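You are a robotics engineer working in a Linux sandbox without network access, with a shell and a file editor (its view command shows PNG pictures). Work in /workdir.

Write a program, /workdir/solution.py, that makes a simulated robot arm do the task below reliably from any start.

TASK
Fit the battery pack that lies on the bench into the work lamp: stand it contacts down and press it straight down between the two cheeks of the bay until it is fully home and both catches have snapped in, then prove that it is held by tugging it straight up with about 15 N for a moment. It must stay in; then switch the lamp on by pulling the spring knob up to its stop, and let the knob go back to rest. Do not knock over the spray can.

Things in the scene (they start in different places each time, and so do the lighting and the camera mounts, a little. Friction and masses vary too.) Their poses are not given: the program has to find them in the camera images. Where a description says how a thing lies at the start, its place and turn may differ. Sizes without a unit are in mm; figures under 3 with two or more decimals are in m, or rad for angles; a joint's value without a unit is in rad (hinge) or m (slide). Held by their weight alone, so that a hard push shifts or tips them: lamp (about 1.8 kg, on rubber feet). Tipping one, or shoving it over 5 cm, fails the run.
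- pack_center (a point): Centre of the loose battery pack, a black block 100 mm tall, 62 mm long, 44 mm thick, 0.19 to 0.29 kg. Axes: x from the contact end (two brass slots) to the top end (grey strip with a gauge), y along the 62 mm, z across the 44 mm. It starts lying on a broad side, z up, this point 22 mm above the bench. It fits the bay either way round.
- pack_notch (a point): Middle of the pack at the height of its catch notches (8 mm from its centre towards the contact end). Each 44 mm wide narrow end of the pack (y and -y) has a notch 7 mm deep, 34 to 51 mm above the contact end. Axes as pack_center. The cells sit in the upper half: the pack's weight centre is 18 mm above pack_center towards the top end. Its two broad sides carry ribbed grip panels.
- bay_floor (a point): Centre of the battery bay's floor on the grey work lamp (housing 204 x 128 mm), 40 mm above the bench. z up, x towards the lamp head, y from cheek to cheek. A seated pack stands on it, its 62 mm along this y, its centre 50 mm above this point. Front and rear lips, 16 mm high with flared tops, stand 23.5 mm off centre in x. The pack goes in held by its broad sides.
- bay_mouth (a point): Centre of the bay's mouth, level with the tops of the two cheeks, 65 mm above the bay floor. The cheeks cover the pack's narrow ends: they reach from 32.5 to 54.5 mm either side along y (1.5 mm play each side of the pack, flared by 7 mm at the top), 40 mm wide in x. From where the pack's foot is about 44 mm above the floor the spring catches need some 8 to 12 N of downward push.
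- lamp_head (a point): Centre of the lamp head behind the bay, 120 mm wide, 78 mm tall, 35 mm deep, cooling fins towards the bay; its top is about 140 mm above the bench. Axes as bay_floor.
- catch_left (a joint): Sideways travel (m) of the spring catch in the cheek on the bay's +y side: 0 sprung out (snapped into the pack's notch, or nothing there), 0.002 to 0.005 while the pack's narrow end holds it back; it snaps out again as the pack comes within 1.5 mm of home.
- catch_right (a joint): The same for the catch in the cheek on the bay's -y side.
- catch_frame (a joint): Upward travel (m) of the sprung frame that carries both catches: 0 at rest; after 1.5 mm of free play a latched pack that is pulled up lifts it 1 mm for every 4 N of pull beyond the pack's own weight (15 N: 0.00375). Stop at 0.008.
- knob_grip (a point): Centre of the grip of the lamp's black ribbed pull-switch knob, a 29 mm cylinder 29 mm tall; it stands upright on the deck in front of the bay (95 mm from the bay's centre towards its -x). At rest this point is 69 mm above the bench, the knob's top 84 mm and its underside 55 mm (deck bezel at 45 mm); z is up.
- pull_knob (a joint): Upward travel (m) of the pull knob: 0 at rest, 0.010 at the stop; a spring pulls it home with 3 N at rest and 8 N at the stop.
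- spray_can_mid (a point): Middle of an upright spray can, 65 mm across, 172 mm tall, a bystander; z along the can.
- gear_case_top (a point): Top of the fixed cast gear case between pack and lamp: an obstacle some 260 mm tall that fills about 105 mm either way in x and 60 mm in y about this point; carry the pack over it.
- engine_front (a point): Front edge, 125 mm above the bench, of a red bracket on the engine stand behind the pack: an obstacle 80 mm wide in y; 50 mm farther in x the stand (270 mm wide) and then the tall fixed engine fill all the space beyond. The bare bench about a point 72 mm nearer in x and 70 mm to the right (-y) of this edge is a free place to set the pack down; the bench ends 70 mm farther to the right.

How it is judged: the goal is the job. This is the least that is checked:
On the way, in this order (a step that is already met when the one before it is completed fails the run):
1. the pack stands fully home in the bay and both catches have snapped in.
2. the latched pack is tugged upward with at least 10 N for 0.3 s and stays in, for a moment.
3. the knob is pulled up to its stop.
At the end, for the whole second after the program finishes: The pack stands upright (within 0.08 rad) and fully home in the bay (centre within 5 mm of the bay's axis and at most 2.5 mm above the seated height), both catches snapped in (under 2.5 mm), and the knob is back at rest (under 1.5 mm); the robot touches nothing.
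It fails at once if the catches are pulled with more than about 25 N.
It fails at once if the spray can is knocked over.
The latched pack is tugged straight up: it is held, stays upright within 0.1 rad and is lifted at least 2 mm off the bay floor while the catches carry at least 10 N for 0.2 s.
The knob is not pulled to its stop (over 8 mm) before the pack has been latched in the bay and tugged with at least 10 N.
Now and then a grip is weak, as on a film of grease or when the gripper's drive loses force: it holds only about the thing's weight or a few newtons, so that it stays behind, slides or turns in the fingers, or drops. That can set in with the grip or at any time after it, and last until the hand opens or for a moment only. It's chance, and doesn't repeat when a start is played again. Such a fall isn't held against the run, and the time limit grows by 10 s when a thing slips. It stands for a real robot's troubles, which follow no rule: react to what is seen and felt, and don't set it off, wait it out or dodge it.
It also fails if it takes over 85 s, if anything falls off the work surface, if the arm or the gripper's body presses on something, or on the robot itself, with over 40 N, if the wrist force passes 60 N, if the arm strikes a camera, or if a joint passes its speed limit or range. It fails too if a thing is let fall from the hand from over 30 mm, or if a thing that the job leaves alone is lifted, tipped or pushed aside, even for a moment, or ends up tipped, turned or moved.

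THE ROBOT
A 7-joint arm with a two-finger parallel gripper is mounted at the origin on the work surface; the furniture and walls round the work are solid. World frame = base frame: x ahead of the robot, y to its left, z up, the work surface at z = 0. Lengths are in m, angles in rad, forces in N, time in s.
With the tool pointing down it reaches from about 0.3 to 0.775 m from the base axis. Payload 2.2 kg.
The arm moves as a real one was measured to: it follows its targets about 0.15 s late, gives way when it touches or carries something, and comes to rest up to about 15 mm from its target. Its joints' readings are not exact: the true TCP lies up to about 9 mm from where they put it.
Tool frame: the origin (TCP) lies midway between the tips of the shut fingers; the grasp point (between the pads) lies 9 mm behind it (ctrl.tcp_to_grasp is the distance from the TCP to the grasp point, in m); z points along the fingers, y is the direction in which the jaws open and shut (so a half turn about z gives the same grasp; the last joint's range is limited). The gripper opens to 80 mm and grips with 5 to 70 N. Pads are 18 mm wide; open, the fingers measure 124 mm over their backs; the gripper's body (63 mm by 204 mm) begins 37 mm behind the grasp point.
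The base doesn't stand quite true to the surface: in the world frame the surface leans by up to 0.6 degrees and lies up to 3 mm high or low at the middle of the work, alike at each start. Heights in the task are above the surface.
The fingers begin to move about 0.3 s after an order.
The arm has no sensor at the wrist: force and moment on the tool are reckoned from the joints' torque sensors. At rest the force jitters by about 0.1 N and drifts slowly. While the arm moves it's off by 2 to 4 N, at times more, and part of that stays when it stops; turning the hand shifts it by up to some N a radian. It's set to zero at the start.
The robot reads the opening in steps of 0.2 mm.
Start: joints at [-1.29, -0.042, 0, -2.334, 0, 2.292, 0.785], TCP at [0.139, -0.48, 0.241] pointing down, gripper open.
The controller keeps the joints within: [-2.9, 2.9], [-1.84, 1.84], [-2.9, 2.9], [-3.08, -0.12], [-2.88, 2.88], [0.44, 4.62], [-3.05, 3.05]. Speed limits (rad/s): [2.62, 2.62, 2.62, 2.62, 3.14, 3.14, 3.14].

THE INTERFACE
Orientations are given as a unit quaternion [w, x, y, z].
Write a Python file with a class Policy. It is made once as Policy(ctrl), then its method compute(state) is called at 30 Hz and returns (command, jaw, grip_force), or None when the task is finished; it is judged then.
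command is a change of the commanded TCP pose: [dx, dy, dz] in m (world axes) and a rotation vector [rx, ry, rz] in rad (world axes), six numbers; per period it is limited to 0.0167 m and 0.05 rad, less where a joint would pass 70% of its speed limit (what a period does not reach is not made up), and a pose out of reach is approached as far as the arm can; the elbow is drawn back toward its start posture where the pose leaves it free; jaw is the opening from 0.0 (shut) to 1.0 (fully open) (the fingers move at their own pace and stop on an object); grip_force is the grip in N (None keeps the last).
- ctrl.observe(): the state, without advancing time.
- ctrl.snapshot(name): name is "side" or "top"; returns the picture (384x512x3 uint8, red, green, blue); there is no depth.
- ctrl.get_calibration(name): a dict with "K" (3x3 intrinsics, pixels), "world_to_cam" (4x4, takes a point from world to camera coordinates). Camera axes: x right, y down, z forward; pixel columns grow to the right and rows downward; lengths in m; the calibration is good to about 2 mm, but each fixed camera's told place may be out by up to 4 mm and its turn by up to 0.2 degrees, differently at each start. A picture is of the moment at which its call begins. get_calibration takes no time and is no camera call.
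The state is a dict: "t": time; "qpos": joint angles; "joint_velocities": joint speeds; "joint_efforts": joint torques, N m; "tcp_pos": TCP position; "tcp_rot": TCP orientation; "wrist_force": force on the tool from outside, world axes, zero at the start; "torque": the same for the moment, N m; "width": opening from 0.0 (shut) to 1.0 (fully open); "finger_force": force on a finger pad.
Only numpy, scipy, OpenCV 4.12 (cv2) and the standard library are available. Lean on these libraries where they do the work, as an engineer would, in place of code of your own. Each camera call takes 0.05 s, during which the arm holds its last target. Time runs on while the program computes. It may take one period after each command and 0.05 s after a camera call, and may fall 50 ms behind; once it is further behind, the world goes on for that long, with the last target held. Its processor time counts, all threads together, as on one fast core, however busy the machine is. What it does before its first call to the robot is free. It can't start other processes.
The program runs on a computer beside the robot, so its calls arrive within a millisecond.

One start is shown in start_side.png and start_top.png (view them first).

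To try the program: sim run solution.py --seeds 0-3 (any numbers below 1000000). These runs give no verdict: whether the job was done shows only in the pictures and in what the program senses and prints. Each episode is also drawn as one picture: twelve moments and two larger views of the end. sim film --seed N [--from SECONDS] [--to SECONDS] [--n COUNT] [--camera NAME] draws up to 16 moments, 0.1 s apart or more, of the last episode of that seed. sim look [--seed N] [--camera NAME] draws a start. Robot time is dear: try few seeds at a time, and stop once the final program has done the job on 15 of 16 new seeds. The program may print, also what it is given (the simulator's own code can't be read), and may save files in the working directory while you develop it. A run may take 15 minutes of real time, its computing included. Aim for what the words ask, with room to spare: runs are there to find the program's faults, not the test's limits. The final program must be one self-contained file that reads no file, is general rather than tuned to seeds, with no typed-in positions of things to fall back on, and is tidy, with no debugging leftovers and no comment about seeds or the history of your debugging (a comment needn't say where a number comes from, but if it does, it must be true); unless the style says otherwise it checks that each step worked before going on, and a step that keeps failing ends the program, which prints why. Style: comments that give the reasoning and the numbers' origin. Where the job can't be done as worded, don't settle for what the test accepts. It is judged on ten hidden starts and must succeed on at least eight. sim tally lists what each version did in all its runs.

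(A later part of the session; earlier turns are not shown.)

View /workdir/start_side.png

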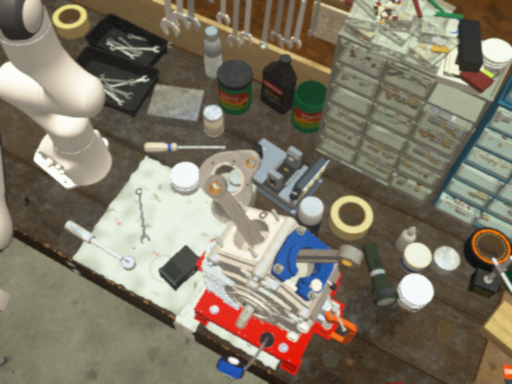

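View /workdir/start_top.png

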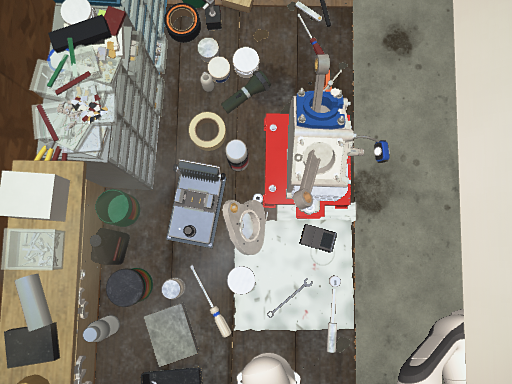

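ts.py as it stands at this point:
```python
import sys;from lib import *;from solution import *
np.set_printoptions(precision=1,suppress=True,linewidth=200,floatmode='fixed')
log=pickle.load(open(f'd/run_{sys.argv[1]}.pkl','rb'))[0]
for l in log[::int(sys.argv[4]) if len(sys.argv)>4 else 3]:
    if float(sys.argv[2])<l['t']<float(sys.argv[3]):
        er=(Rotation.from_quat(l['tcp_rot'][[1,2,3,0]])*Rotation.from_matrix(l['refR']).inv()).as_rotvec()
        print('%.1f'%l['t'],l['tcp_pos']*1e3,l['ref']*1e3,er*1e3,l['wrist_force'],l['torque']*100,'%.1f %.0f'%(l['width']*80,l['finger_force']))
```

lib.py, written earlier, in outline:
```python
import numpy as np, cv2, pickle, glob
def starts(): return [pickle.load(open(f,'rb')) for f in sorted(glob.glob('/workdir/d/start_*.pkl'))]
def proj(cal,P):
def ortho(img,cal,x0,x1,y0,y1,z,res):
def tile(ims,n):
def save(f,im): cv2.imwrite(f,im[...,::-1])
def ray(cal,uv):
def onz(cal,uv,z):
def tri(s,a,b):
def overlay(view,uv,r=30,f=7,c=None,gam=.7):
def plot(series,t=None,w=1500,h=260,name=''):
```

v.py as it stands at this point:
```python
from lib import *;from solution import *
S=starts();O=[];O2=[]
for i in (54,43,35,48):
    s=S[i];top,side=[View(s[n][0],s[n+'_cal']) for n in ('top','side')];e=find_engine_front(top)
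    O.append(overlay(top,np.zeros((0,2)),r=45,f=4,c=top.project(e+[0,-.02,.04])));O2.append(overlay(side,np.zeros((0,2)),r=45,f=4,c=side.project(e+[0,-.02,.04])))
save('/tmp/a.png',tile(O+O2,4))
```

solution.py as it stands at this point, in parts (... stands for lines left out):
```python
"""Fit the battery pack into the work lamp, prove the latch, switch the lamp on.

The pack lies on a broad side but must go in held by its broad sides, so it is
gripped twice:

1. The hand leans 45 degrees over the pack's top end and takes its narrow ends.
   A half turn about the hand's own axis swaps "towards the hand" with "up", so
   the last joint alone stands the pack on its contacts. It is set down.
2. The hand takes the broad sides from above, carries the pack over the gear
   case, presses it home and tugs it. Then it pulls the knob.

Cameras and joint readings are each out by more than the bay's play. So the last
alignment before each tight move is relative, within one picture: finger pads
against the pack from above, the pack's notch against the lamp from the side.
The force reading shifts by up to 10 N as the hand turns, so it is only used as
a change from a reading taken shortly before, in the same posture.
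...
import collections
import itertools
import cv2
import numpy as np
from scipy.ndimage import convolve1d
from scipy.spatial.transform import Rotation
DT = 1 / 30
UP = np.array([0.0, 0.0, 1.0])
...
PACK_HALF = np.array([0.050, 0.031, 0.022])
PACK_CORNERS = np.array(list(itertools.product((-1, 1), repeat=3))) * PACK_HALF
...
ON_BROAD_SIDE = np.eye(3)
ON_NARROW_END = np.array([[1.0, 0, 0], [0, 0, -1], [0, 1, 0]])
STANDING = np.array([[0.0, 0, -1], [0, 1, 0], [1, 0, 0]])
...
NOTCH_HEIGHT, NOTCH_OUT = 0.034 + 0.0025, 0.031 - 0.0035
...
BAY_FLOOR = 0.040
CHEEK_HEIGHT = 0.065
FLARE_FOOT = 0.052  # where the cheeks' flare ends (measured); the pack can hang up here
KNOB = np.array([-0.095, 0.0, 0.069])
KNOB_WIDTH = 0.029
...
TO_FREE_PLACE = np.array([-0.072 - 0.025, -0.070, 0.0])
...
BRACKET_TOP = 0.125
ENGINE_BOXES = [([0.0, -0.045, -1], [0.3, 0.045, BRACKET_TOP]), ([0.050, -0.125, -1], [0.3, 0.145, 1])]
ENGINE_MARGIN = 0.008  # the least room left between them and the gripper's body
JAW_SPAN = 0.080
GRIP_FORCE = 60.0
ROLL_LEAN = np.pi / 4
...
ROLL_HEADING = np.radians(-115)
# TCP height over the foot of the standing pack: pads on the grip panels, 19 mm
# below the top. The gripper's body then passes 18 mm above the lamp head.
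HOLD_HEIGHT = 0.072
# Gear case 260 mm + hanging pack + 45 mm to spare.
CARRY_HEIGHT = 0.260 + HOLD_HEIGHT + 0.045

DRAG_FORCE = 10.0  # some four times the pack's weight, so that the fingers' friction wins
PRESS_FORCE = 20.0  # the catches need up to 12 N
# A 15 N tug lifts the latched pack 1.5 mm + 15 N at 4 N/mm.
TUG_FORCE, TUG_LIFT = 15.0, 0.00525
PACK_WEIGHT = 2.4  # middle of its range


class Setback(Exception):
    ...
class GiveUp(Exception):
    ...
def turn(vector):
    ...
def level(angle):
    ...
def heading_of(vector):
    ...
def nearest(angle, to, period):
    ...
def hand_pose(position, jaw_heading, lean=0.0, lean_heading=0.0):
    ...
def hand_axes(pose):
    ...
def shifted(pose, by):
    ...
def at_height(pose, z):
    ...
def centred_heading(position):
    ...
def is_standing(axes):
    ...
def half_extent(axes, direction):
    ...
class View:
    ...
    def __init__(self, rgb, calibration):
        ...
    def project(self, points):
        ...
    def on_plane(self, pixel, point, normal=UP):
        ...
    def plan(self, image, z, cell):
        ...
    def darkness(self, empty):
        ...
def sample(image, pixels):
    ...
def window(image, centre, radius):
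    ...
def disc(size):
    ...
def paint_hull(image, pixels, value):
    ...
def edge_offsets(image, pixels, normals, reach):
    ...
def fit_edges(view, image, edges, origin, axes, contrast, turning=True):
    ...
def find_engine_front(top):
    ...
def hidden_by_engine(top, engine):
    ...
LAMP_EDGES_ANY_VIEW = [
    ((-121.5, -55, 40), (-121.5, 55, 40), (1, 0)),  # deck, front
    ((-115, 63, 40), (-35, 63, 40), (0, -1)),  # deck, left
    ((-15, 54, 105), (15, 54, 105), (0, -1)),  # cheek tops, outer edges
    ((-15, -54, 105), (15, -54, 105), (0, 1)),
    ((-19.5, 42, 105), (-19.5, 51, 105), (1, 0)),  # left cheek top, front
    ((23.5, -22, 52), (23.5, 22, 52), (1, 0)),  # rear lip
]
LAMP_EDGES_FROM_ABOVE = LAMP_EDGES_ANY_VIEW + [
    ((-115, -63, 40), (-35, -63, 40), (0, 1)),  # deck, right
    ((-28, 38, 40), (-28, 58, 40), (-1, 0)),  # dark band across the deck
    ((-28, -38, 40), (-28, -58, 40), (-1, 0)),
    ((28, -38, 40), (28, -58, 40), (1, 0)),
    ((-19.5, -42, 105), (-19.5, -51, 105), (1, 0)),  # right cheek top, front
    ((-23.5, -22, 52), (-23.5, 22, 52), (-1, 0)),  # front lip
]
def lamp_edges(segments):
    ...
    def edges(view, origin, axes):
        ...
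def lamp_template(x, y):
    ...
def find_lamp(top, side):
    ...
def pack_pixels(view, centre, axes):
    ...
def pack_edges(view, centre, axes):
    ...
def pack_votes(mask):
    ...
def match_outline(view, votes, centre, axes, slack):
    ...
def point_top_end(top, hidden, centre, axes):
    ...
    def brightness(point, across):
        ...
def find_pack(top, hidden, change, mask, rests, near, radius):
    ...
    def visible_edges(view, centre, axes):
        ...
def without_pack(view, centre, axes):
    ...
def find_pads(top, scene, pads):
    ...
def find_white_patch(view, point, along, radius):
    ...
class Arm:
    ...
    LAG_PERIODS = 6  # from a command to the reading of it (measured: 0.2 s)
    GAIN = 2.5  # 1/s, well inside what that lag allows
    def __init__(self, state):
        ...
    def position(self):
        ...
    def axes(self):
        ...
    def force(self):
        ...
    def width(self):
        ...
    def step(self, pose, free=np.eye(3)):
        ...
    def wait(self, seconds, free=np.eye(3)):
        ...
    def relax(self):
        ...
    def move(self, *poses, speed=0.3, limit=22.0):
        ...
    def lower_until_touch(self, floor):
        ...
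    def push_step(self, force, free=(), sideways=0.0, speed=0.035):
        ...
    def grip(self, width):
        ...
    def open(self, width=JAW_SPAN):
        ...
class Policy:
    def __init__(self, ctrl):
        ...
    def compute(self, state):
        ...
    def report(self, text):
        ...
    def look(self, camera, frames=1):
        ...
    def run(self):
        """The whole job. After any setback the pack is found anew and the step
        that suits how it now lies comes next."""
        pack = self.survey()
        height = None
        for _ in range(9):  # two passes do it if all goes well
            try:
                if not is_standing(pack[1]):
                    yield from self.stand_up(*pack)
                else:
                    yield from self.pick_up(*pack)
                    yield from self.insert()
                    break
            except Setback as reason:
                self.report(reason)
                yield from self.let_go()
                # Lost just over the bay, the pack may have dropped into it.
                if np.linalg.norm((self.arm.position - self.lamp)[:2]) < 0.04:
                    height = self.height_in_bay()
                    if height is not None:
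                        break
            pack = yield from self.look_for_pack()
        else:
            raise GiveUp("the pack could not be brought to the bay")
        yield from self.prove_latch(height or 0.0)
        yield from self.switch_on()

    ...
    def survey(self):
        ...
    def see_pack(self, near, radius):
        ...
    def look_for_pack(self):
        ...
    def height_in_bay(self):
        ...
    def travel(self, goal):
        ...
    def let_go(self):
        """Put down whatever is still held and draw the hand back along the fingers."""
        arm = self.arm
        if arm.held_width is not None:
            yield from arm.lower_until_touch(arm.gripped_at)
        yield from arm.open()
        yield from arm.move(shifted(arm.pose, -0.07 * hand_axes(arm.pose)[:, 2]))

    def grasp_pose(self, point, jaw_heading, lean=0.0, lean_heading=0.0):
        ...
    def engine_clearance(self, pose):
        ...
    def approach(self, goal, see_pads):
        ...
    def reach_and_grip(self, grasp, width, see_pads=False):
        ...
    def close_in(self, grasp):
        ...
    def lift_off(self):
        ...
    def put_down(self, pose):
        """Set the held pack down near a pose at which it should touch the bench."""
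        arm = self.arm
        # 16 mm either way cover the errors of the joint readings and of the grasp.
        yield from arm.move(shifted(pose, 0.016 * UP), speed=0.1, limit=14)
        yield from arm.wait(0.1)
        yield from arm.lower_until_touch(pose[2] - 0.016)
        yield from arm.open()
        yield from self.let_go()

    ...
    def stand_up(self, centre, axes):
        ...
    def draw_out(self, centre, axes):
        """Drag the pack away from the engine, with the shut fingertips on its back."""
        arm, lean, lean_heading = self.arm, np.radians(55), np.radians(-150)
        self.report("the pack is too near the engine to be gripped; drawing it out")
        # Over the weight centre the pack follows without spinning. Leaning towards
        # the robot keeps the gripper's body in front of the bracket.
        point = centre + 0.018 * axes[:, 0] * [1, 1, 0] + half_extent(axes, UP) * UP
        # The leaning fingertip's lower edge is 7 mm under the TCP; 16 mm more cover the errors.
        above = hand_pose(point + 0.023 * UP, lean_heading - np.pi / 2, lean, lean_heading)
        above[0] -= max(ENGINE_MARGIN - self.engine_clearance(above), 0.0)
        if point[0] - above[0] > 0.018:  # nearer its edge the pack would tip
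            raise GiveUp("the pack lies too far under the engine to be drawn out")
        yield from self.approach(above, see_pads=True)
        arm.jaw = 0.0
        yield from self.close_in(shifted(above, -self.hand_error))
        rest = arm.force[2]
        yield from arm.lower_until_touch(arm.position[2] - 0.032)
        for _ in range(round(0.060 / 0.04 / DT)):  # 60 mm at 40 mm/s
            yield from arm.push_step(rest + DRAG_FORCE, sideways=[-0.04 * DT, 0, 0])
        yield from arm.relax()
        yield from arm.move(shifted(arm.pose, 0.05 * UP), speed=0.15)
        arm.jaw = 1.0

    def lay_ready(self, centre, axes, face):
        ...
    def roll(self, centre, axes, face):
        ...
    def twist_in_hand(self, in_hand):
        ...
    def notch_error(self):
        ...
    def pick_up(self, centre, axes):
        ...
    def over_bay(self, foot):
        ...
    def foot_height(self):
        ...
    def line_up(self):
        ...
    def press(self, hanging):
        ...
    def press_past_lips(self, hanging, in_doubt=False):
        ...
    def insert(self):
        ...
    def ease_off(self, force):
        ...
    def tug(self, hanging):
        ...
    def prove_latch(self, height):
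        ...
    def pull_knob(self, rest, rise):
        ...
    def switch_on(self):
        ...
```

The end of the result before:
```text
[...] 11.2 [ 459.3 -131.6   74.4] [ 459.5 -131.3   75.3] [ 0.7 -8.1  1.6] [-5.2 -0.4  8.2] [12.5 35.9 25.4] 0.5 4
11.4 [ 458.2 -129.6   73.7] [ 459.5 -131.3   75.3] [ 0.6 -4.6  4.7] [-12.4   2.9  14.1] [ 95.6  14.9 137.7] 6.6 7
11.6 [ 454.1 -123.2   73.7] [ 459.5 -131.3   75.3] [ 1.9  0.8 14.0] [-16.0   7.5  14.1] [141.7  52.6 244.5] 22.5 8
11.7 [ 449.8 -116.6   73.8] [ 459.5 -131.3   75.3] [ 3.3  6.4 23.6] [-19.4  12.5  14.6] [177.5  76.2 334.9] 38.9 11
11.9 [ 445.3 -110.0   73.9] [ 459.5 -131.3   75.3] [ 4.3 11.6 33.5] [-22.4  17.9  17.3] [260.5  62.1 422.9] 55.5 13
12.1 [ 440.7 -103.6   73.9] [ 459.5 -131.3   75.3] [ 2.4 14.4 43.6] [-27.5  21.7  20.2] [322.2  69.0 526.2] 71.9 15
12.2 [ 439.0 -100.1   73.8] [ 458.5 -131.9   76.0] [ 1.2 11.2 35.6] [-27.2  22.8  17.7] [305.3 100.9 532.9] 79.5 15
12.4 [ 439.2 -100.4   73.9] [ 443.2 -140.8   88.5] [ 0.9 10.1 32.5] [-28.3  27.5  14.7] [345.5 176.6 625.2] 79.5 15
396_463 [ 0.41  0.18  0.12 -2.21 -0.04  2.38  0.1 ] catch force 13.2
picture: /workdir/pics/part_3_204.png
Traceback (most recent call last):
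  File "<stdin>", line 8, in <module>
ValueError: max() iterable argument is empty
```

```bash
cd /workdir; cat > e12.py <<'EOF'
exec(open('ed.py').read())
between("        above[0] -= max(ENGINE_MARGIN","        for _ in range(round(0.060",'''        # The fingers have to come down 22 mm in front of the bracket to miss it.
        short = max(point[0] - (self.engine[0] - 0.022), 0.0)
        if short > 0.032:  # they would land on the pack's very edge
            raise GiveUp("the pack lies too far under the engine to be drawn out")
        above[0] -= short
        yield from self.approach(above, see_pads=True)
        arm.jaw = 0.0
        rest = yield from self.close_in(shifted(above, -self.hand_error))
        yield from arm.lower_until_touch(arm.position[2] - 0.032)
        # Dragged from near its edge the pack would tip. The bracket ends about 30 mm
        # above it (measured), so the tips can creep on, as far as the body has room.
        if short > 0.006:
            clear = shifted(arm.pose, 0.008 * UP)
            yield from arm.move(clear, shifted(clear, [min(short, 0.018), 0, 0]), speed=0.03, limit=12)
            yield from arm.wait(0.3)
            yield from arm.lower_until_touch(clear[2] - 0.016)
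''')
rep('''        yield from arm.open()
        yield from arm.move(shifted(arm.pose, -0.07 * hand_axes(arm.pose)[:, 2]))
''','''        if arm.width > 0.005:  # shut on nothing, they might open against an obstacle
            yield from arm.open()
        yield from arm.move(shifted(arm.pose, -0.07 * hand_axes(arm.pose)[:, 2]))
        arm.jaw = 1.0
''')
rep("# shut on nothing, they might open against an obstacle","# fingers shut on nothing might open against an obstacle")
rep('''        yield from arm.move(shifted(arm.pose, 0.05 * UP), speed=0.15)
        arm.jaw = 1.0
''','''        yield from self.let_go()
''')
open('solution.py','w').write(s)
EOF
python3 e12.py; python3 ts.py 438_490 4.8 7.6 4; python3 - <<'EOF'
import os;from lib import *;from solution import *
np.set_printoptions(precision=2,suppress=True,linewidth=200)
for f in sorted(glob.glob('d/run_*'),key=os.path.getmtime):
    log,pics,notes=pickle.load(open(f,'rb'))
    q=[l for l in log if l['held']==.044 and l['tcp_pos'][1]>.15 and l['tcp_pos'][2]<.19]
    k=[l for l in q[:100] if l['tcp_pos'][2]>.135]
    if not k: continue
    print(f[6:13],q[0]['qpos'],'catch force',round(max(l['wrist_force'][2] for l in k)-q[0]['wrist_force'][2],1))
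EOF
cat solution.py dbg_tail.py > dbg.py; sim run dbg.py --seeds 204 2>&1 | grep -v -E "drawn";  python3 ts.py 469_532 3.6 10.5 4
```

```text
4.8 [ 442.5 -131.4   64.3] [ 441.7 -131.2   58.0] [-1.7  0.8 -1.2] [-3.9 -0.4  0.7] [-58.9 125.7  21.8] 0.5 0
5.0 [ 441.1 -130.5   60.9] [ 441.7 -131.2   54.0] [-2.9  2.5 -0.8] [-3.5  0.1  0.2] [-59.5 125.6  20.9] 0.5 0
5.1 [ 439.9 -130.4   56.4] [ 441.7 -131.2   50.0] [-4.1  4.9 -1.0] [-3.3 -1.4 -0.2] [-70.7 125.7  13.2] 0.5 0
5.2 [ 440.2 -131.1   52.2] [ 441.7 -131.2   46.0] [-5.2  6.1 -1.3] [-3.4 -2.0 -0.5] [-75.4 126.8  13.6] 0.5 0
5.4 [ 441.2 -131.5   51.0] [ 436.3 -131.3   50.4] [-6.8  4.7 -0.8] [-6.1 -1.0  6.4] [-4.6 58.8 50.4] 0.5 3
5.5 [ 441.2 -131.8   51.0] [ 431.0 -131.3   48.6] [-7.0  4.7 -1.2] [-4.8  0.4  6.2] [13.1 37.5 60.1] 0.5 3
5.7 [ 440.6 -131.8   50.8] [ 425.7 -131.3   47.2] [-7.6  3.7 -0.5] [-1.2 -0.2  7.0] [ 14.4 -17.7  25.3] 0.5 4
5.8 [ 438.9 -132.5   50.6] [ 420.3 -131.3   46.5] [-6.3 -1.4 -0.7] [-0.4 -0.7  9.8] [ 33.6 -72.8   9.2] 0.5 5
5.9 [ 436.3 -133.3   50.4] [ 415.0 -131.3   46.5] [-3.0 -8.2 -1.8] [ 0.6 -0.0 10.4] [  43.0 -108.8    0.2] 0.5 6
6.0 [ 432.3 -134.0   50.4] [ 409.7 -131.3   46.4] [-2.2 -9.6 -4.4] [-0.0  0.8  9.8] [  39.5 -101.5   -0.1] 0.5 6
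6.2 [ 427.2 -134.7   50.4] [ 404.3 -131.3   46.2] [-2.9 -7.4 -8.2] [0.5 0.3 9.8] [  33.3 -100.8   -6.0] 0.5 6
6.3 [ 422.0 -135.2   50.3] [ 399.0 -131.3   46.2] [ -3.4  -5.5 -12.0] [ 0.8  0.2 10.5] [  35.6 -106.7   -8.4] 0.5 6
6.5 [ 417.1 -135.6   50.3] [ 393.7 -131.3   46.4] [ -3.4  -4.6 -14.8] [-0.0  0.6 11.5] [  45.8 -106.5   -4.6] 0.5 6
6.6 [ 411.9 -135.9   50.3] [ 388.3 -131.3   46.8] [ -2.7  -2.9 -12.7] [ 0.3  0.5 11.0] [  39.8 -102.3   -8.4] 0.5 6
6.7 [ 406.3 -136.2   50.3] [ 383.0 -131.3   46.9] [-1.8 -0.7 -8.7] [-0.1  0.3 10.6] [ 35.7 -96.7  -6.8] 0.5 6
6.8 [ 400.8 -136.4   50.3] [ 402.2 -136.3   50.3] [-1.1  0.6 -5.0] [ 0.0 -0.5  9.7] [ 25.3 -94.2 -10.2] 0.5 6
7.0 [ 399.6 -137.1   51.1] [ 402.2 -136.3   51.7] [-3.3 -2.0  1.3] [-4.8 -0.6  1.0] [-46.4 113.1  42.6] 0.5 1
7.1 [ 403.7 -139.5   52.1] [ 402.2 -136.3   60.8] [-8.3 -8.1  6.8] [-3.0 -1.5 -1.4] [-77.2 127.9  12.3] 0.5 0
7.2 [ 405.4 -139.7   52.6] [ 402.2 -136.3   77.5] [-9.2 -9.8 11.6] [-3.5 -1.4 -2.1] [-80.8 135.3  15.4] 0.5 0
7.4 [ 408.1 -139.5   58.2] [ 402.2 -136.3   93.0] [-2.0 -9.0 14.8] [-4.3 -1.9 -3.7] [-92.6 146.0  19.8] 0.5 0
7.5 [ 412.4 -140.7   74.5] [ 402.2 -136.3   99.7] [  5.7 -12.1  13.8] [-1.5 -1.9 -2.4] [-85.8 122.9   1.9] 0.5 0
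396_463 [ 0.41  0.18  0.12 -2.21 -0.04  2.38  0.1 ] catch force 13.2
387_542 [ 0.33  0.31  0.09 -2.01 -0.04  2.32 -0.09] catch force 20.0
401_536 [ 0.32  0.28  0.08 -2.05 -0.04  2.34 -0.21] catch force 13.3
438_521 [ 0.37  0.27  0.08 -2.07 -0.04  2.34 -0.26] catch force 12.2
411_530 [ 0.32  0.27  0.09 -2.07 -0.04  2.34 -0.  ] catch force 12.6
423_523 [ 0.31  0.23  0.08 -2.13 -0.04  2.36 -0.1 ] catch force 11.9
439_466 [ 0.4   0.17  0.11 -2.21 -0.03  2.38  0.05] catch force 13.9
396_482 [ 0.4   0.19  0.1  -2.18 -0.04  2.38  0.02] catch force 11.9
414_521 [ 0.32  0.26  0.1  -2.09 -0.04  2.35 -0.03] catch force 15.3
410_470 [ 0.38  0.15  0.1  -2.24 -0.03  2.39 -0.03] catch force 13.3
400_505 [ 0.31  0.18  0.08 -2.2  -0.03  2.38 -0.05] catch force 13.7
438_490 [ 0.35  0.17  0.08 -2.21 -0.03  2.38 -0.25] catch force 15.6
414_495 [ 0.38  0.2   0.08 -2.17 -0.03  2.37 -0.29] catch force 12.6
429_475 [ 0.37  0.16  0.1  -2.23 -0.03  2.39 -0.01] catch force 18.7
450_464 [ 0.37  0.1   0.08 -2.32 -0.01  2.41 -0.23] catch force 19.0
seed 204: ran (57.23 s, 0.46 s of it while the program computed)
  peaks (forces smoothed over 0.04 s; joint_speed as a share of its limit): {'wrist_N': 19.01, 'joint_speed': 0.71}
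  printed:
    id 469_532 pack [ 470. -111.   22.] -103 lamp [532.5 244.7   0. ] -9
      0.0 s  the pack is too near the engine to be gripped; drawing it out
      touch at 2.0
      touch at -8.2
      10.1 see (array([ 429.8, -116.2,   22. ]), [[-0.34, 0.94, 0.0], [-0.94, -0.34, 0.0], [-0.0, -0.0, 1.0]])
      11.6 see (array([ 429.8, -116.2,   22. ]), [[-0.34, 0.94, 0.0], [-0.94, -0.34, 0.0], [-0.0, -0.0, 1.0]])
      twist 5 hand_error [-0.8 -3.8  0. ]
      touch at -1.4
      23.8 see (array([ 379.1, -180.1,   50. ]), [[0.0, -0.9, -0.43], [0.0, 0.43, -0.9], [1.0, 0.0, 0.0]])
      28.8 notch [-7.3  6.  -0. ] hold 70.5
      29.7 notch [-8.2  6.9 -0. ] hold 70.5
      33.8 notch [-11.5   5.7   0. ] hold 70.5
      38.1 pressed foot 0.3 vs aim [1.3 2. ]
      41.5 pressed foot 0.9 vs aim [0.4 2.8]
     44.2 s  tug: 15.2 N, lift 5.3 mm
     53.0 s  knob: 9.8 N, lift 10.7 mm
     55.8 s  done
1 run
3.6 [ 419.7 -138.6   92.7] [ 431.0 -136.7   80.0] [ 15.0 -21.1   1.8] [ 1.4 -1.7  0.7] [-70.7  84.9 -52.1] 11.5 0
3.8 [ 426.9 -137.3   85.8] [ 436.6 -133.4   75.7] [ 11.2 -17.5   1.4] [ 1.5 -1.5  0.3] [-73.2  90.5 -48.2] 1.2 0
3.9 [ 433.7 -135.0   78.7] [ 442.1 -130.1   71.4] [  7.5 -11.3   1.5] [ 1.7 -0.5  0.3] [-61.9  83.9 -38.1] 0.5 0
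4.0 [ 439.9 -131.9   72.8] [ 446.2 -127.6   68.1] [ 4.4 -5.7  1.8] [ 1.3 -1.3 -0.5] [-81.8  98.7 -40.2] 0.5 0
4.2 [ 445.1 -128.9   68.2] [ 447.6 -126.8   67.0] [ 2.1 -1.6  2.1] [ 0.4 -0.5  0.9] [-50.6  91.5 -12.2] 0.5 0
4.3 [ 448.0 -127.3   65.4] [ 447.7 -126.7   67.0] [0.5 1.5 2.0] [0.1 0.4 1.8] [-24.4  83.7   6.1] 0.5 0
4.5 [ 448.5 -127.3   64.9] [ 447.7 -126.7   67.0] [-0.2  2.4  0.8] [-0.4 -0.0  1.6] [-30.3  88.1   8.3] 0.5 0
4.6 [ 448.6 -127.4   64.9] [ 447.7 -126.7   66.0] [-0.1  2.4 -0.3] [-0.4  0.1  1.6] [-30.5  87.9   7.6] 0.5 0
4.7 [ 448.7 -127.3   64.9] [ 447.7 -126.7   62.0] [-0.1  2.1 -0.8] [-0.4  0.3  1.9] [-24.8  87.3  11.7] 0.5 0
4.8 [ 448.7 -127.0   64.3] [ 447.7 -126.7   58.0] [-1.8  0.8 -1.2] [-0.1  0.2  2.1] [-25.3  85.0   6.4] 0.5 0
5.0 [ 447.2 -126.3   60.8] [ 447.7 -126.7   54.0] [-3.5  2.9 -1.1] [ 0.1 -0.5  2.3] [-29.0  76.1 -10.2] 0.5 0
5.1 [ 445.6 -126.1   56.3] [ 447.7 -126.7   50.0] [-5.0  5.9 -1.2] [ 0.3 -0.0  2.3] [-22.3  70.3  -8.6] 0.5 0
5.2 [ 445.8 -126.7   52.1] [ 447.7 -126.7   46.0] [-6.2  7.3 -1.5] [-0.1 -0.3  2.4] [-23.8  74.7  -4.8] 0.5 0
5.4 [ 447.0 -127.2   51.1] [ 445.9 -126.8   51.2] [-7.9  5.5 -1.4] [-2.6  0.0  8.1] [29.7 21.2 30.7] 0.5 3
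5.5 [ 447.1 -127.3   51.2] [ 445.9 -126.8   52.2] [-8.1  5.3 -1.5] [-2.5  0.7  8.0] [37.5 18.7 38.1] 0.5 3
5.7 [ 447.0 -127.4   51.2] [ 446.0 -126.8   55.2] [-8.1  5.3 -1.5] [-2.5  0.8  8.0] [38.1 20.2 40.3] 0.5 3
5.8 [ 447.1 -127.4   51.3] [ 446.9 -126.8   58.2] [-8.2  5.1 -1.5] [-2.1  0.6  6.7] [24.9 34.2 35.1] 0.5 2
5.9 [ 447.3 -127.7   51.7] [ 449.8 -126.8   59.1] [-9.0  4.2 -1.7] [-1.2  0.9  3.3] [-7.7 75.8 28.7] 0.5 1
6.0 [ 448.1 -128.1   52.4] [ 453.5 -126.8   59.2] [-10.1   2.5  -1.5] [-0.8  0.2  1.6] [-31.3  91.5  11.8] 0.5 0
6.2 [ 451.4 -128.8   54.1] [ 457.3 -126.8   59.2] [-13.2  -3.1   0.3] [-0.9  0.1  0.5] [-49.7 110.4  16.5] 0.5 0
6.3 [ 455.5 -128.6   56.1] [ 461.0 -126.8   59.2] [-16.2  -9.3   4.5] [0.7 0.1 1.1] [-41.3  86.4 -10.0] 0.5 0
6.5 [ 459.5 -127.8   58.0] [ 463.4 -126.8   59.2] [-13.7 -12.0   5.3] [0.2 0.6 0.6] [-45.1  98.4   4.3] 0.5 0
6.6 [ 462.7 -127.0   59.5] [ 463.9 -126.8   59.2] [ -8.1 -12.2   3.3] [0.8 0.5 0.1] [-52.9  98.8  -3.3] 0.5 0
6.7 [ 464.0 -126.5   60.1] [ 463.9 -126.8   59.2] [ -2.8 -10.5   0.4] [1.2 0.8 0.3] [-46.4  90.9  -8.2] 0.5 0
6.8 [ 464.1 -126.4   60.1] [ 463.9 -126.8   59.2] [ 1.0 -8.4 -2.4] [ 0.9  0.8 -0.0] [-51.9  99.1  -4.6] 0.5 0
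7.0 [ 464.1 -126.4   60.1] [ 463.9 -126.8   57.2] [ 3.3 -7.0 -4.3] [ 0.7  0.4 -0.2] [-59.7 104.9  -7.2] 0.5 0
7.1 [ 464.1 -126.5   60.1] [ 463.9 -126.8   53.2] [ 4.0 -6.4 -4.9] [0.7 0.3 0.1] [-59.6 100.6  -9.2] 0.5 0
7.2 [ 463.9 -126.6   59.8] [ 463.9 -126.8   49.2] [ 3.4 -5.6 -4.9] [ 0.7 -0.1  0.3] [-58.1  98.2 -11.0] 0.5 0
7.4 [ 462.8 -126.1   57.8] [ 463.9 -126.8   45.2] [ 5.1 -1.8 -4.9] [ 1.0 -0.4  0.7] [-54.6  88.4 -26.9] 0.5 0
7.5 [ 462.0 -125.6   54.2] [ 463.9 -126.8   41.2] [ 8.8  3.8 -5.2] [ 0.8 -0.9  1.0] [-54.0  84.1 -28.7] 0.5 0
7.7 [ 462.6 -125.8   51.0] [ 460.9 -125.7   51.2] [11.8  7.0 -6.0] [-2.1 -0.6  9.6] [ 29.8 -14.2   1.5] 0.5 5
7.8 [ 463.8 -126.3   51.9] [ 455.6 -125.7   48.4] [10.4  4.6 -5.5] [ 0.3 -1.4  2.2] [-52.0  77.4 -29.2] 0.5 0
7.9 [ 463.1 -126.5   51.7] [ 450.3 -125.7   44.7] [10.5  5.6 -6.4] [ 2.8 -1.1  3.4] [-38.1  24.7 -50.9] 0.5 1
8.1 [ 461.6 -127.0   51.0] [ 444.9 -125.7   42.6] [ 9.6  7.3 -7.3] [ 4.5 -0.9  7.9] [  3.7 -68.8 -66.1] 0.5 4
8.2 [ 458.9 -127.5   50.8] [ 439.6 -125.7   41.7] [ 3.8  6.6 -4.8] [ 5.8 -1.2  9.8] [  15.6 -110.7  -88.8] 0.5 5
8.3 [ 454.4 -127.8   50.7] [ 434.3 -125.7   41.4] [-0.7  3.9 -2.4] [ 6.4 -2.2 11.2] [  24.6 -140.6 -113.7] 0.5 5
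8.4 [ 449.3 -127.9   50.6] [ 428.9 -125.7   41.3] [-3.3  1.5 -0.9] [ 6.3 -1.7 11.4] [  30.8 -142.3 -102.1] 0.5 5
8.6 [ 444.2 -128.0   50.6] [ 423.6 -125.7   41.2] [-4.3  0.4 -1.0] [ 6.0 -2.5 10.8] [   6.7 -130.6 -109.2] 0.5 5
8.7 [ 439.0 -128.0   50.5] [ 418.3 -125.7   40.8] [-3.8 -0.8 -2.5] [ 5.0 -2.0 10.8] [  15.4 -117.8  -82.5] 0.5 5
8.8 [ 433.9 -128.2   50.5] [ 412.9 -125.7   40.8] [-2.6 -2.2 -4.6] [ 5.2 -1.2 11.8] [  37.4 -135.0  -76.2] 0.5 5
9.0 [ 428.8 -128.3   50.5] [ 407.6 -125.7   40.9] [-1.4 -2.8 -4.8] [ 6.0 -0.8 11.5] [  37.0 -142.3  -84.9] 0.5 5
9.1 [ 423.4 -128.4   50.4] [ 402.3 -125.7   41.0] [-0.5 -2.1 -3.5] [ 5.5 -1.2 11.6] [  34.2 -137.8  -80.1] 0.5 5
9.2 [ 418.5 -128.6   50.7] [ 421.8 -128.6   50.7] [-0.0 -1.5 -2.0] [2.5 1.0 7.5] [ 21.4 -54.1 -42.1] 0.5 4
9.4 [ 421.6 -129.8   52.9] [ 414.8 -132.7   56.3] [-6.5 -8.2  7.9] [ 2.0 -0.5  0.1] [-66.6  87.0 -38.1] 0.5 0
9.5 [ 422.6 -130.7   53.9] [ 394.3 -144.5   72.9] [-9.9 -9.8 17.0] [ 3.3 -0.1  0.3] [-57.5  68.9 -57.1] 0.5 0
9.7 [ 413.0 -139.4   57.0] [ 376.7 -154.7   87.1] [-12.6   3.9  22.9] [5.2 0.9 0.2] [-39.3  43.6 -66.1] 0.5 0
9.8 [ 391.4 -158.7   69.1] [ 372.5 -157.1   90.5] [-22.3  18.4   9.6] [ 1.1 -1.5  2.8] [-22.6  55.4 -34.4] 0.5 0
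9.9 [ 376.2 -165.6   85.4] [ 372.4 -157.1   90.6] [-20.7  10.1  -5.1] [-0.7 -2.4  0.5] [-82.5 107.7 -28.6] 0.5 0
10.1 [ 370.9 -159.1   94.5] [ 372.4 -157.1   90.6] [-12.8   2.7  -4.9] [-0.4 -1.2 -0.2] [-85.7 117.1 -14.7] 0.5 0
10.3 [ 368.9 -154.8   96.5] [ 371.5 -159.5   92.1] [ 3.3 -6.2 -8.9] [ 0.3 -1.6  0.7] [-67.2  95.6 -27.6] 10.5 0
10.4 [ 368.6 -154.3   96.4] [ 365.2 -174.9  102.1] [ 54.9 -41.2 -46.5] [-0.1 -1.4  0.5] [-67.6  97.7 -28.1] 23.5 0
```

```bash
cd /workdir; cat > e13.py <<'EOF'
exec(open('ed.py').read())
rep("PRESS_FORCE = 20.0  # the catches need up to 12 N","PRESS_FORCE = 26.0  # the catches need 12 N; with the cheeks' friction up to 20 N (measured)")
rep('''It is set down.
''','''It is set down.
   A pack that lies too near the engine for this is first dragged out.
''')
open('solution.py','w').write(s)
EOF
python3 e13.py; python3 -m pyflakes solution.py; awk 'length>110{print FNR": "length}' solution.py; sed -n '/def draw_out/,/def lay_ready/p;/def prove_latch/,/# The switch/p' solution.py; sim run solution.py --seeds 400-407 2>&1 | tee final_b.txt | grep -v drawn
```

```text
    def draw_out(self, centre, axes):
        """Drag the pack away from the engine, with the shut fingertips on its back."""
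        arm, lean, lean_heading = self.arm, np.radians(55), np.radians(-150)
        self.report("the pack is too near the engine to be gripped; drawing it out")
        # Over the weight centre the pack follows without spinning. Leaning towards
        # the robot keeps the gripper's body in front of the bracket.
        point = centre + 0.018 * axes[:, 0] * [1, 1, 0] + half_extent(axes, UP) * UP
        # The leaning fingertip's lower edge is 7 mm under the TCP; 16 mm more cover the errors.
        above = hand_pose(point + 0.023 * UP, lean_heading - np.pi / 2, lean, lean_heading)
        # The fingers have to come down 22 mm in front of the bracket to miss it.
        short = max(point[0] - (self.engine[0] - 0.022), 0.0)
        if short > 0.032:  # they would land on the pack's very edge
            raise GiveUp("the pack lies too far under the engine to be drawn out")
        above[0] -= short
        yield from self.approach(above, see_pads=True)
        arm.jaw = 0.0
        rest = yield from self.close_in(shifted(above, -self.hand_error))
        yield from arm.lower_until_touch(arm.position[2] - 0.032)
        # Dragged from near its edge the pack would tip. The bracket ends about 30 mm
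        # above it (measured), so the tips can creep on, as far as the body has room.
        if short > 0.006:
            clear = shifted(arm.pose, 0.008 * UP)
            yield from arm.move(clear, shifted(clear, [min(short, 0.018), 0, 0]), speed=0.03, limit=12)
            yield from arm.wait(0.3)
            yield from arm.lower_until_touch(clear[2] - 0.016)
        for _ in range(round(0.060 / 0.04 / DT)):  # 60 mm at 40 mm/s
            yield from arm.push_step(rest + DRAG_FORCE, sideways=[-0.04 * DT, 0, 0])
        yield from arm.relax()
        yield from self.let_go()

    def lay_ready(self, centre, axes, face):
    def prove_latch(self, height):
        """Grip the pack anew where it stands in the bay, press it home and tug it.

        Letting go lets the pack settle square, which a tilt of a degree in the
        fingers prevents, and gives the force's zero in the posture of the tug.
        """
        arm, opening = self.arm, 2 * PACK_HALF[2] + 0.016  # the fingers clear the lamp head
        self.hold_height = HOLD_HEIGHT
        for attempt in range(4):
            tugged = latched = False
            try:
                yield from arm.open(opening)
                if abs(self.foot_height() - height) > 0.006:
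                    yield from self.close_in(self.over_bay(height))
                hanging = (yield from arm.wait(0.3, ())) - PACK_WEIGHT * UP
                yield from arm.grip(2 * PACK_HALF[2])
                yield from self.press(hanging)
                # A pack that has slid up in the fingers seems home while it is on a lip.
                yield from self.press_past_lips(hanging, in_doubt=attempt > 0)
                self.bay[:2] = arm.position[:2]
                tugged, latched = True, (yield from self.tug(hanging[2]))
            except Setback as reason:
                self.report(reason)
            yield from arm.open(opening)
            yield from arm.relax()
            if not latched:
                self.report("the latch is not proven")
                # On a lip the pack would topple if the open fingers left it.
                if tugged and attempt < 2:
                    height = 0.0
                    continue
            yield from arm.move(self.over_bay(0.095), speed=0.2)
            if latched:
                return
            height = self.height_in_bay()
            if height is None:
                raise GiveUp("the pack is not standing in the bay")
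            # The picture is good to about 3 mm (measured).
            height = height if height > 0.005 else 0.0
        raise GiveUp("the pack does not latch")

    # The switch.
seed 400: ran (45.99 s, 0.14 s of it while the program computed)
  peaks (forces smoothed over 0.04 s; joint_speed as a share of its limit): {'wrist_N': 25.24, 'joint_speed': 0.71}
  printed:
     33.2 s  tug: 17.3 N, lift 5.2 mm
     42.0 s  knob: 9.8 N, lift 10.8 mm
     44.7 s  done
seed 401: ran (45.91 s, 0.12 s of it while the program computed)
  peaks (forces smoothed over 0.04 s; joint_speed as a share of its limit): {'wrist_N': 25.95, 'joint_speed': 0.71}
  printed:
     33.1 s  tug: 17.5 N, lift 5.3 mm
     41.9 s  knob: 9.4 N, lift 11.0 mm
     44.6 s  done
seed 402: ran (54.72 s, 0.17 s of it while the program computed)
  peaks (forces smoothed over 0.04 s; joint_speed as a share of its limit): {'wrist_N': 29.08, 'joint_speed': 0.71}
  printed:
     32.0 s  tug: -3.8 N, lift 8.1 mm
     32.5 s  the latch is not proven
     34.4 s  the pack may be standing on a lip; swaying it
     41.9 s  tug: 16.8 N, lift 5.3 mm
     50.7 s  knob: 10.7 N, lift 10.6 mm
     53.4 s  done
seed 403: ran (46.99 s, 0.14 s of it while the program computed)
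  peaks (forces smoothed over 0.04 s; joint_speed as a share of its limit): {'wrist_N': 25.76, 'joint_speed': 0.71}
  printed:
     33.7 s  tug: 15.9 N, lift 5.2 mm
     42.9 s  knob: 9.6 N, lift 12.5 mm
     45.7 s  done
seed 404: ran (46.17 s, 0.18 s of it while the program computed)
  peaks (forces smoothed over 0.04 s; joint_speed as a share of its limit): {'wrist_N': 25.35, 'joint_speed': 0.71}
  printed:
     33.4 s  tug: 16.7 N, lift 5.3 mm
     42.2 s  knob: 10.9 N, lift 10.7 mm
     44.9 s  done
seed 405: ran (57.27 s, 0.23 s of it while the program computed)
  peaks (forces smoothed over 0.04 s; joint_speed as a share of its limit): {'wrist_N': 25.73, 'joint_speed': 0.71}
  printed:
      0.0 s  the pack is too near the engine to be gripped; drawing it out
     44.4 s  tug: 15.4 N, lift 5.2 mm
     53.2 s  knob: 8.9 N, lift 11.5 mm
     56.0 s  done
seed 406: ran (56.72 s, 0.17 s of it while the program computed)
  peaks (forces smoothed over 0.04 s; joint_speed as a share of its limit): {'wrist_N': 25.27, 'joint_speed': 0.71}
  printed:
     32.2 s  tug: 2.8 N, lift 8.0 mm
     33.5 s  the latch is not proven
     36.5 s  the pack may be standing on a lip; swaying it
     43.9 s  tug: 16.7 N, lift 5.3 mm
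     52.7 s  knob: 9.9 N, lift 10.6 mm
     55.4 s  done
seed 407: ran (46.11 s, 0.16 s of it while the program computed)
  peaks (forces smoothed over 0.04 s; joint_speed as a share of its limit): {'wrist_N': 25.46, 'joint_speed': 0.71}
  printed:
     33.4 s  tug: 17.1 N, lift 5.3 mm
     42.1 s  knob: 10.0 N, lift 10.6 mm
     44.8 s  done
8 run
```

```bash
cd /workdir; sim run solution.py --seeds 408-415 2>&1 | tee final_c.txt | grep -v drawn; sim tally | tail -9; python3 - <<'EOF'
import cv2,re,numpy as np
P=re.findall(r'seed (\d+) drawn, picture: (\S+)',open('final_b.txt').read()+open('final_c.txt').read());O=[]
for s,p in P:
    im=cv2.imread(p)[675:];a=im[130:310,170:330];b=im[110:270,600+230:600+400]
    t=np.hstack([cv2.resize(a,(200,225),interpolation=cv2.INTER_CUBIC),cv2.resize(b,(240,225),interpolation=cv2.INTER_CUBIC)]);t=(255*(t/255)**.75).astype(np.uint8);cv2.putText(t,s,(3,18),0,.6,(0,255,255),2);O.append(t)
cv2.imwrite('/tmp/a.png',np.vstack([np.hstack(O[i:i+4]) for i in range(0,len(O)//4*4,4)]))
EOF
```

View /tmp/a.png

```text
seed 408: ran (51.98 s, 0.19 s of it while the program computed)
  peaks (forces smoothed over 0.04 s; joint_speed as a share of its limit): {'wrist_N': 25.64, 'joint_speed': 0.49}
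  printed:
      9.5 s  the pack has turned 15 degrees in the fingers
     28.3 s  the pack may be standing on a lip; swaying it
     38.9 s  tug: 13.9 N, lift 7.3 mm
     47.9 s  knob: 10.1 N, lift 10.7 mm
     50.7 s  done
seed 409: ran (45.93 s, 0.11 s of it while the program computed)
  peaks (forces smoothed over 0.04 s; joint_speed as a share of its limit): {'wrist_N': 26.25, 'joint_speed': 0.71}
  printed:
     33.3 s  tug: 17.7 N, lift 4.9 mm
     41.9 s  knob: 10.5 N, lift 10.7 mm
     44.6 s  done
seed 410: ran (46.63 s, 0.12 s of it while the program computed)
  peaks (forces smoothed over 0.04 s; joint_speed as a share of its limit): {'wrist_N': 26.24, 'joint_speed': 0.71}
  printed:
     33.4 s  tug: 17.8 N, lift 5.3 mm
     42.5 s  knob: 9.7 N, lift 12.6 mm
     45.3 s  done
seed 411: ran (46.74 s, 0.16 s of it while the program computed)
  peaks (forces smoothed over 0.04 s; joint_speed as a share of its limit): {'wrist_N': 26.82, 'joint_speed': 0.71}
  printed:
     33.5 s  tug: 15.5 N, lift 5.3 mm
     42.7 s  knob: 8.9 N, lift 11.4 mm
     45.4 s  done
seed 412: ran (46.67 s, 0.25 s of it while the program computed)
  peaks (forces smoothed over 0.04 s; joint_speed as a share of its limit): {'wrist_N': 24.94, 'joint_speed': 0.71}
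  printed:
     33.9 s  tug: 16.5 N, lift 5.3 mm
     42.7 s  knob: 9.9 N, lift 10.6 mm
     45.4 s  done
seed 413: ran (55.76 s, 0.07 s of it while the program computed)
  peaks (forces smoothed over 0.04 s; joint_speed as a share of its limit): {'wrist_N': 28.11, 'joint_speed': 0.71}
  printed:
     32.1 s  tug: 0.6 N, lift 7.5 mm
     33.2 s  the latch is not proven
     35.0 s  the pack may be standing on a lip; swaying it
     42.2 s  tug: 14.0 N, lift 5.2 mm
     51.6 s  knob: 9.9 N, lift 13.2 mm
     54.5 s  done
seed 414: ran (46.84 s, 0.09 s of it while the program computed)
  peaks (forces smoothed over 0.04 s; joint_speed as a share of its limit): {'wrist_N': 26.47, 'joint_speed': 0.71}
  printed:
     34.0 s  tug: 16.0 N, lift 5.3 mm
     42.8 s  knob: 10.6 N, lift 10.6 mm
     45.5 s  done
seed 415: ran (49.87 s, 0.15 s of it while the program computed)
  peaks (forces smoothed over 0.04 s; joint_speed as a share of its limit): {'wrist_N': 24.67, 'joint_speed': 0.71}
  printed:
     26.8 s  the pack may be standing on a lip; swaying it
     37.1 s  tug: 15.4 N, lift 5.3 mm
     45.9 s  knob: 9.5 N, lift 10.7 mm
     48.6 s  done
8 run
version 10, flt.py: 4 runs, on seeds 0-3; peak wrist force 44 N, highest fall 786 mm, largest shift of a thing to be left alone 0 mm
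version 11, solution.py: 8 runs, on seeds 200-207; peak wrist force 20 N, highest fall 25 mm, largest shift of a thing to be left alone 0 mm
version 12, dbg.py: 1 runs, on seeds 204; peak wrist force 0 N, highest fall 0 mm, largest shift of a thing to be left alone 0 mm
version 13, probe.py: 64 runs, on seeds 300-363; peak wrist force 0 N, highest fall 0 mm, largest shift of a thing to be left alone 0 mm
version 14, dbg.py: 4 runs, on seeds 204,302,323,334; peak wrist force 24 N, highest fall 0 mm, largest shift of a thing to be left alone 0 mm
version 15, dbg.py: 2 runs, on seeds 204,315; peak wrist force 44 N, highest fall 0 mm, largest shift of a thing to be left alone 0 mm
version 16, flt.py: 3 runs, on seeds 302,323,334; peak wrist force 21 N, highest fall 0 mm, largest shift of a thing to be left alone 0 mm
version 17, dbg.py: 1 runs, on seeds 204; peak wrist force 19 N, highest fall 1 mm, largest shift of a thing to be left alone 0 mm
version 18, solution.py as it stands: 16 runs, on seeds 400-415; peak wrist force 29 N, highest fall 0 mm, largest shift of a thing to be left alone 0 mm
```

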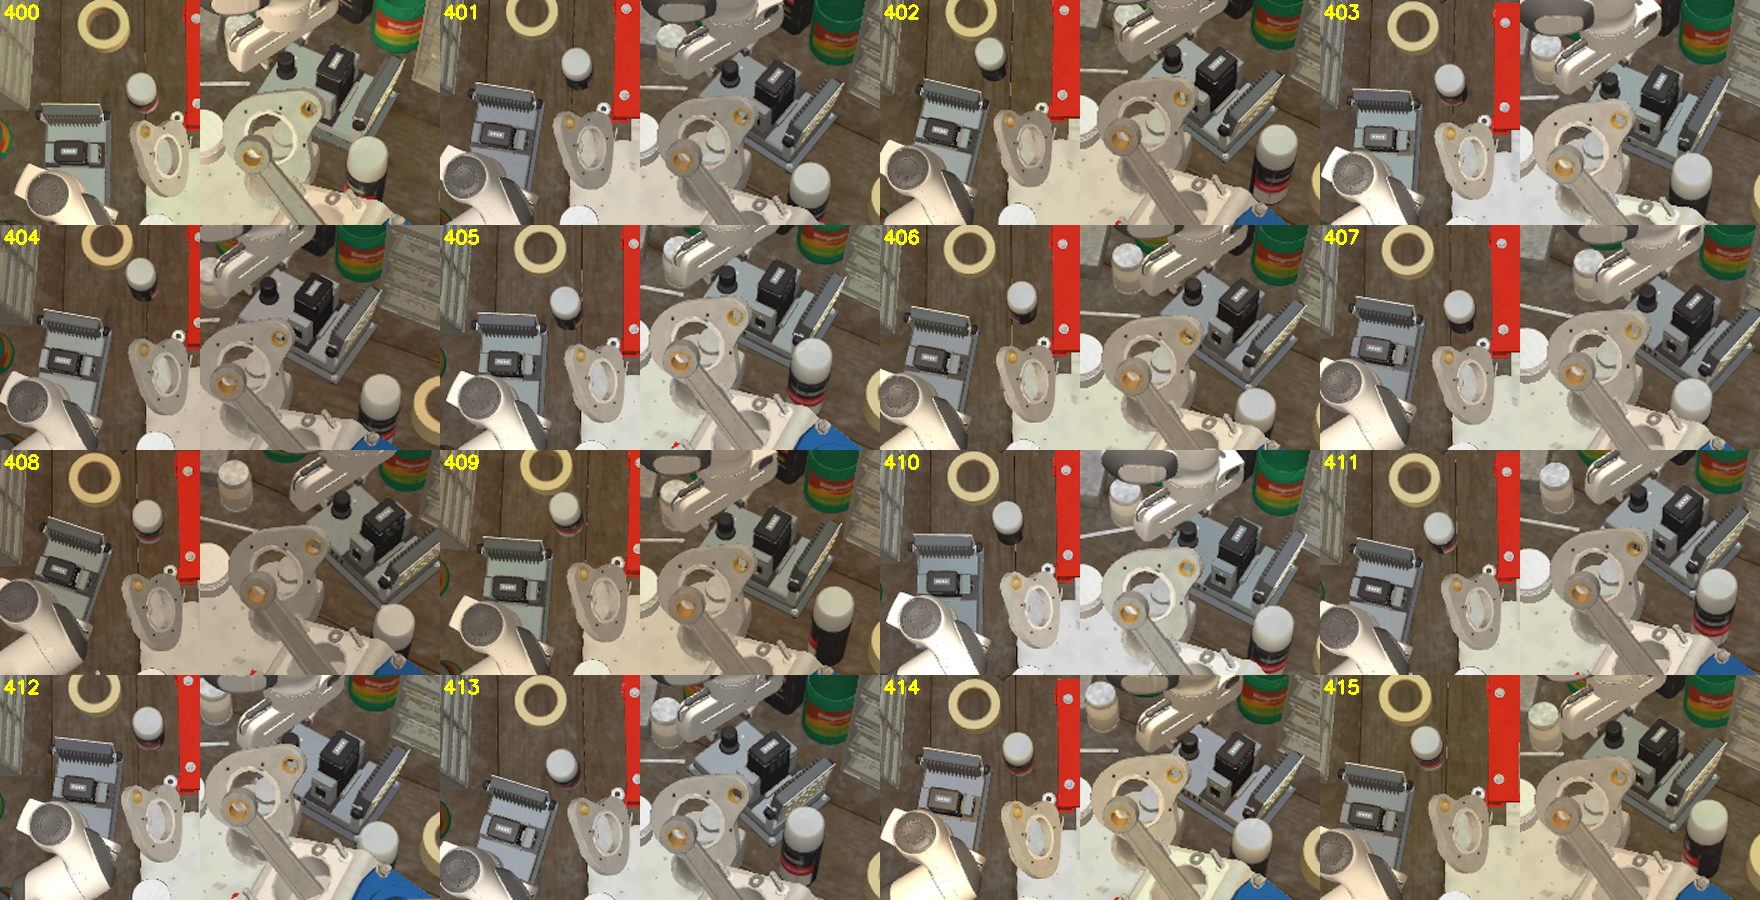

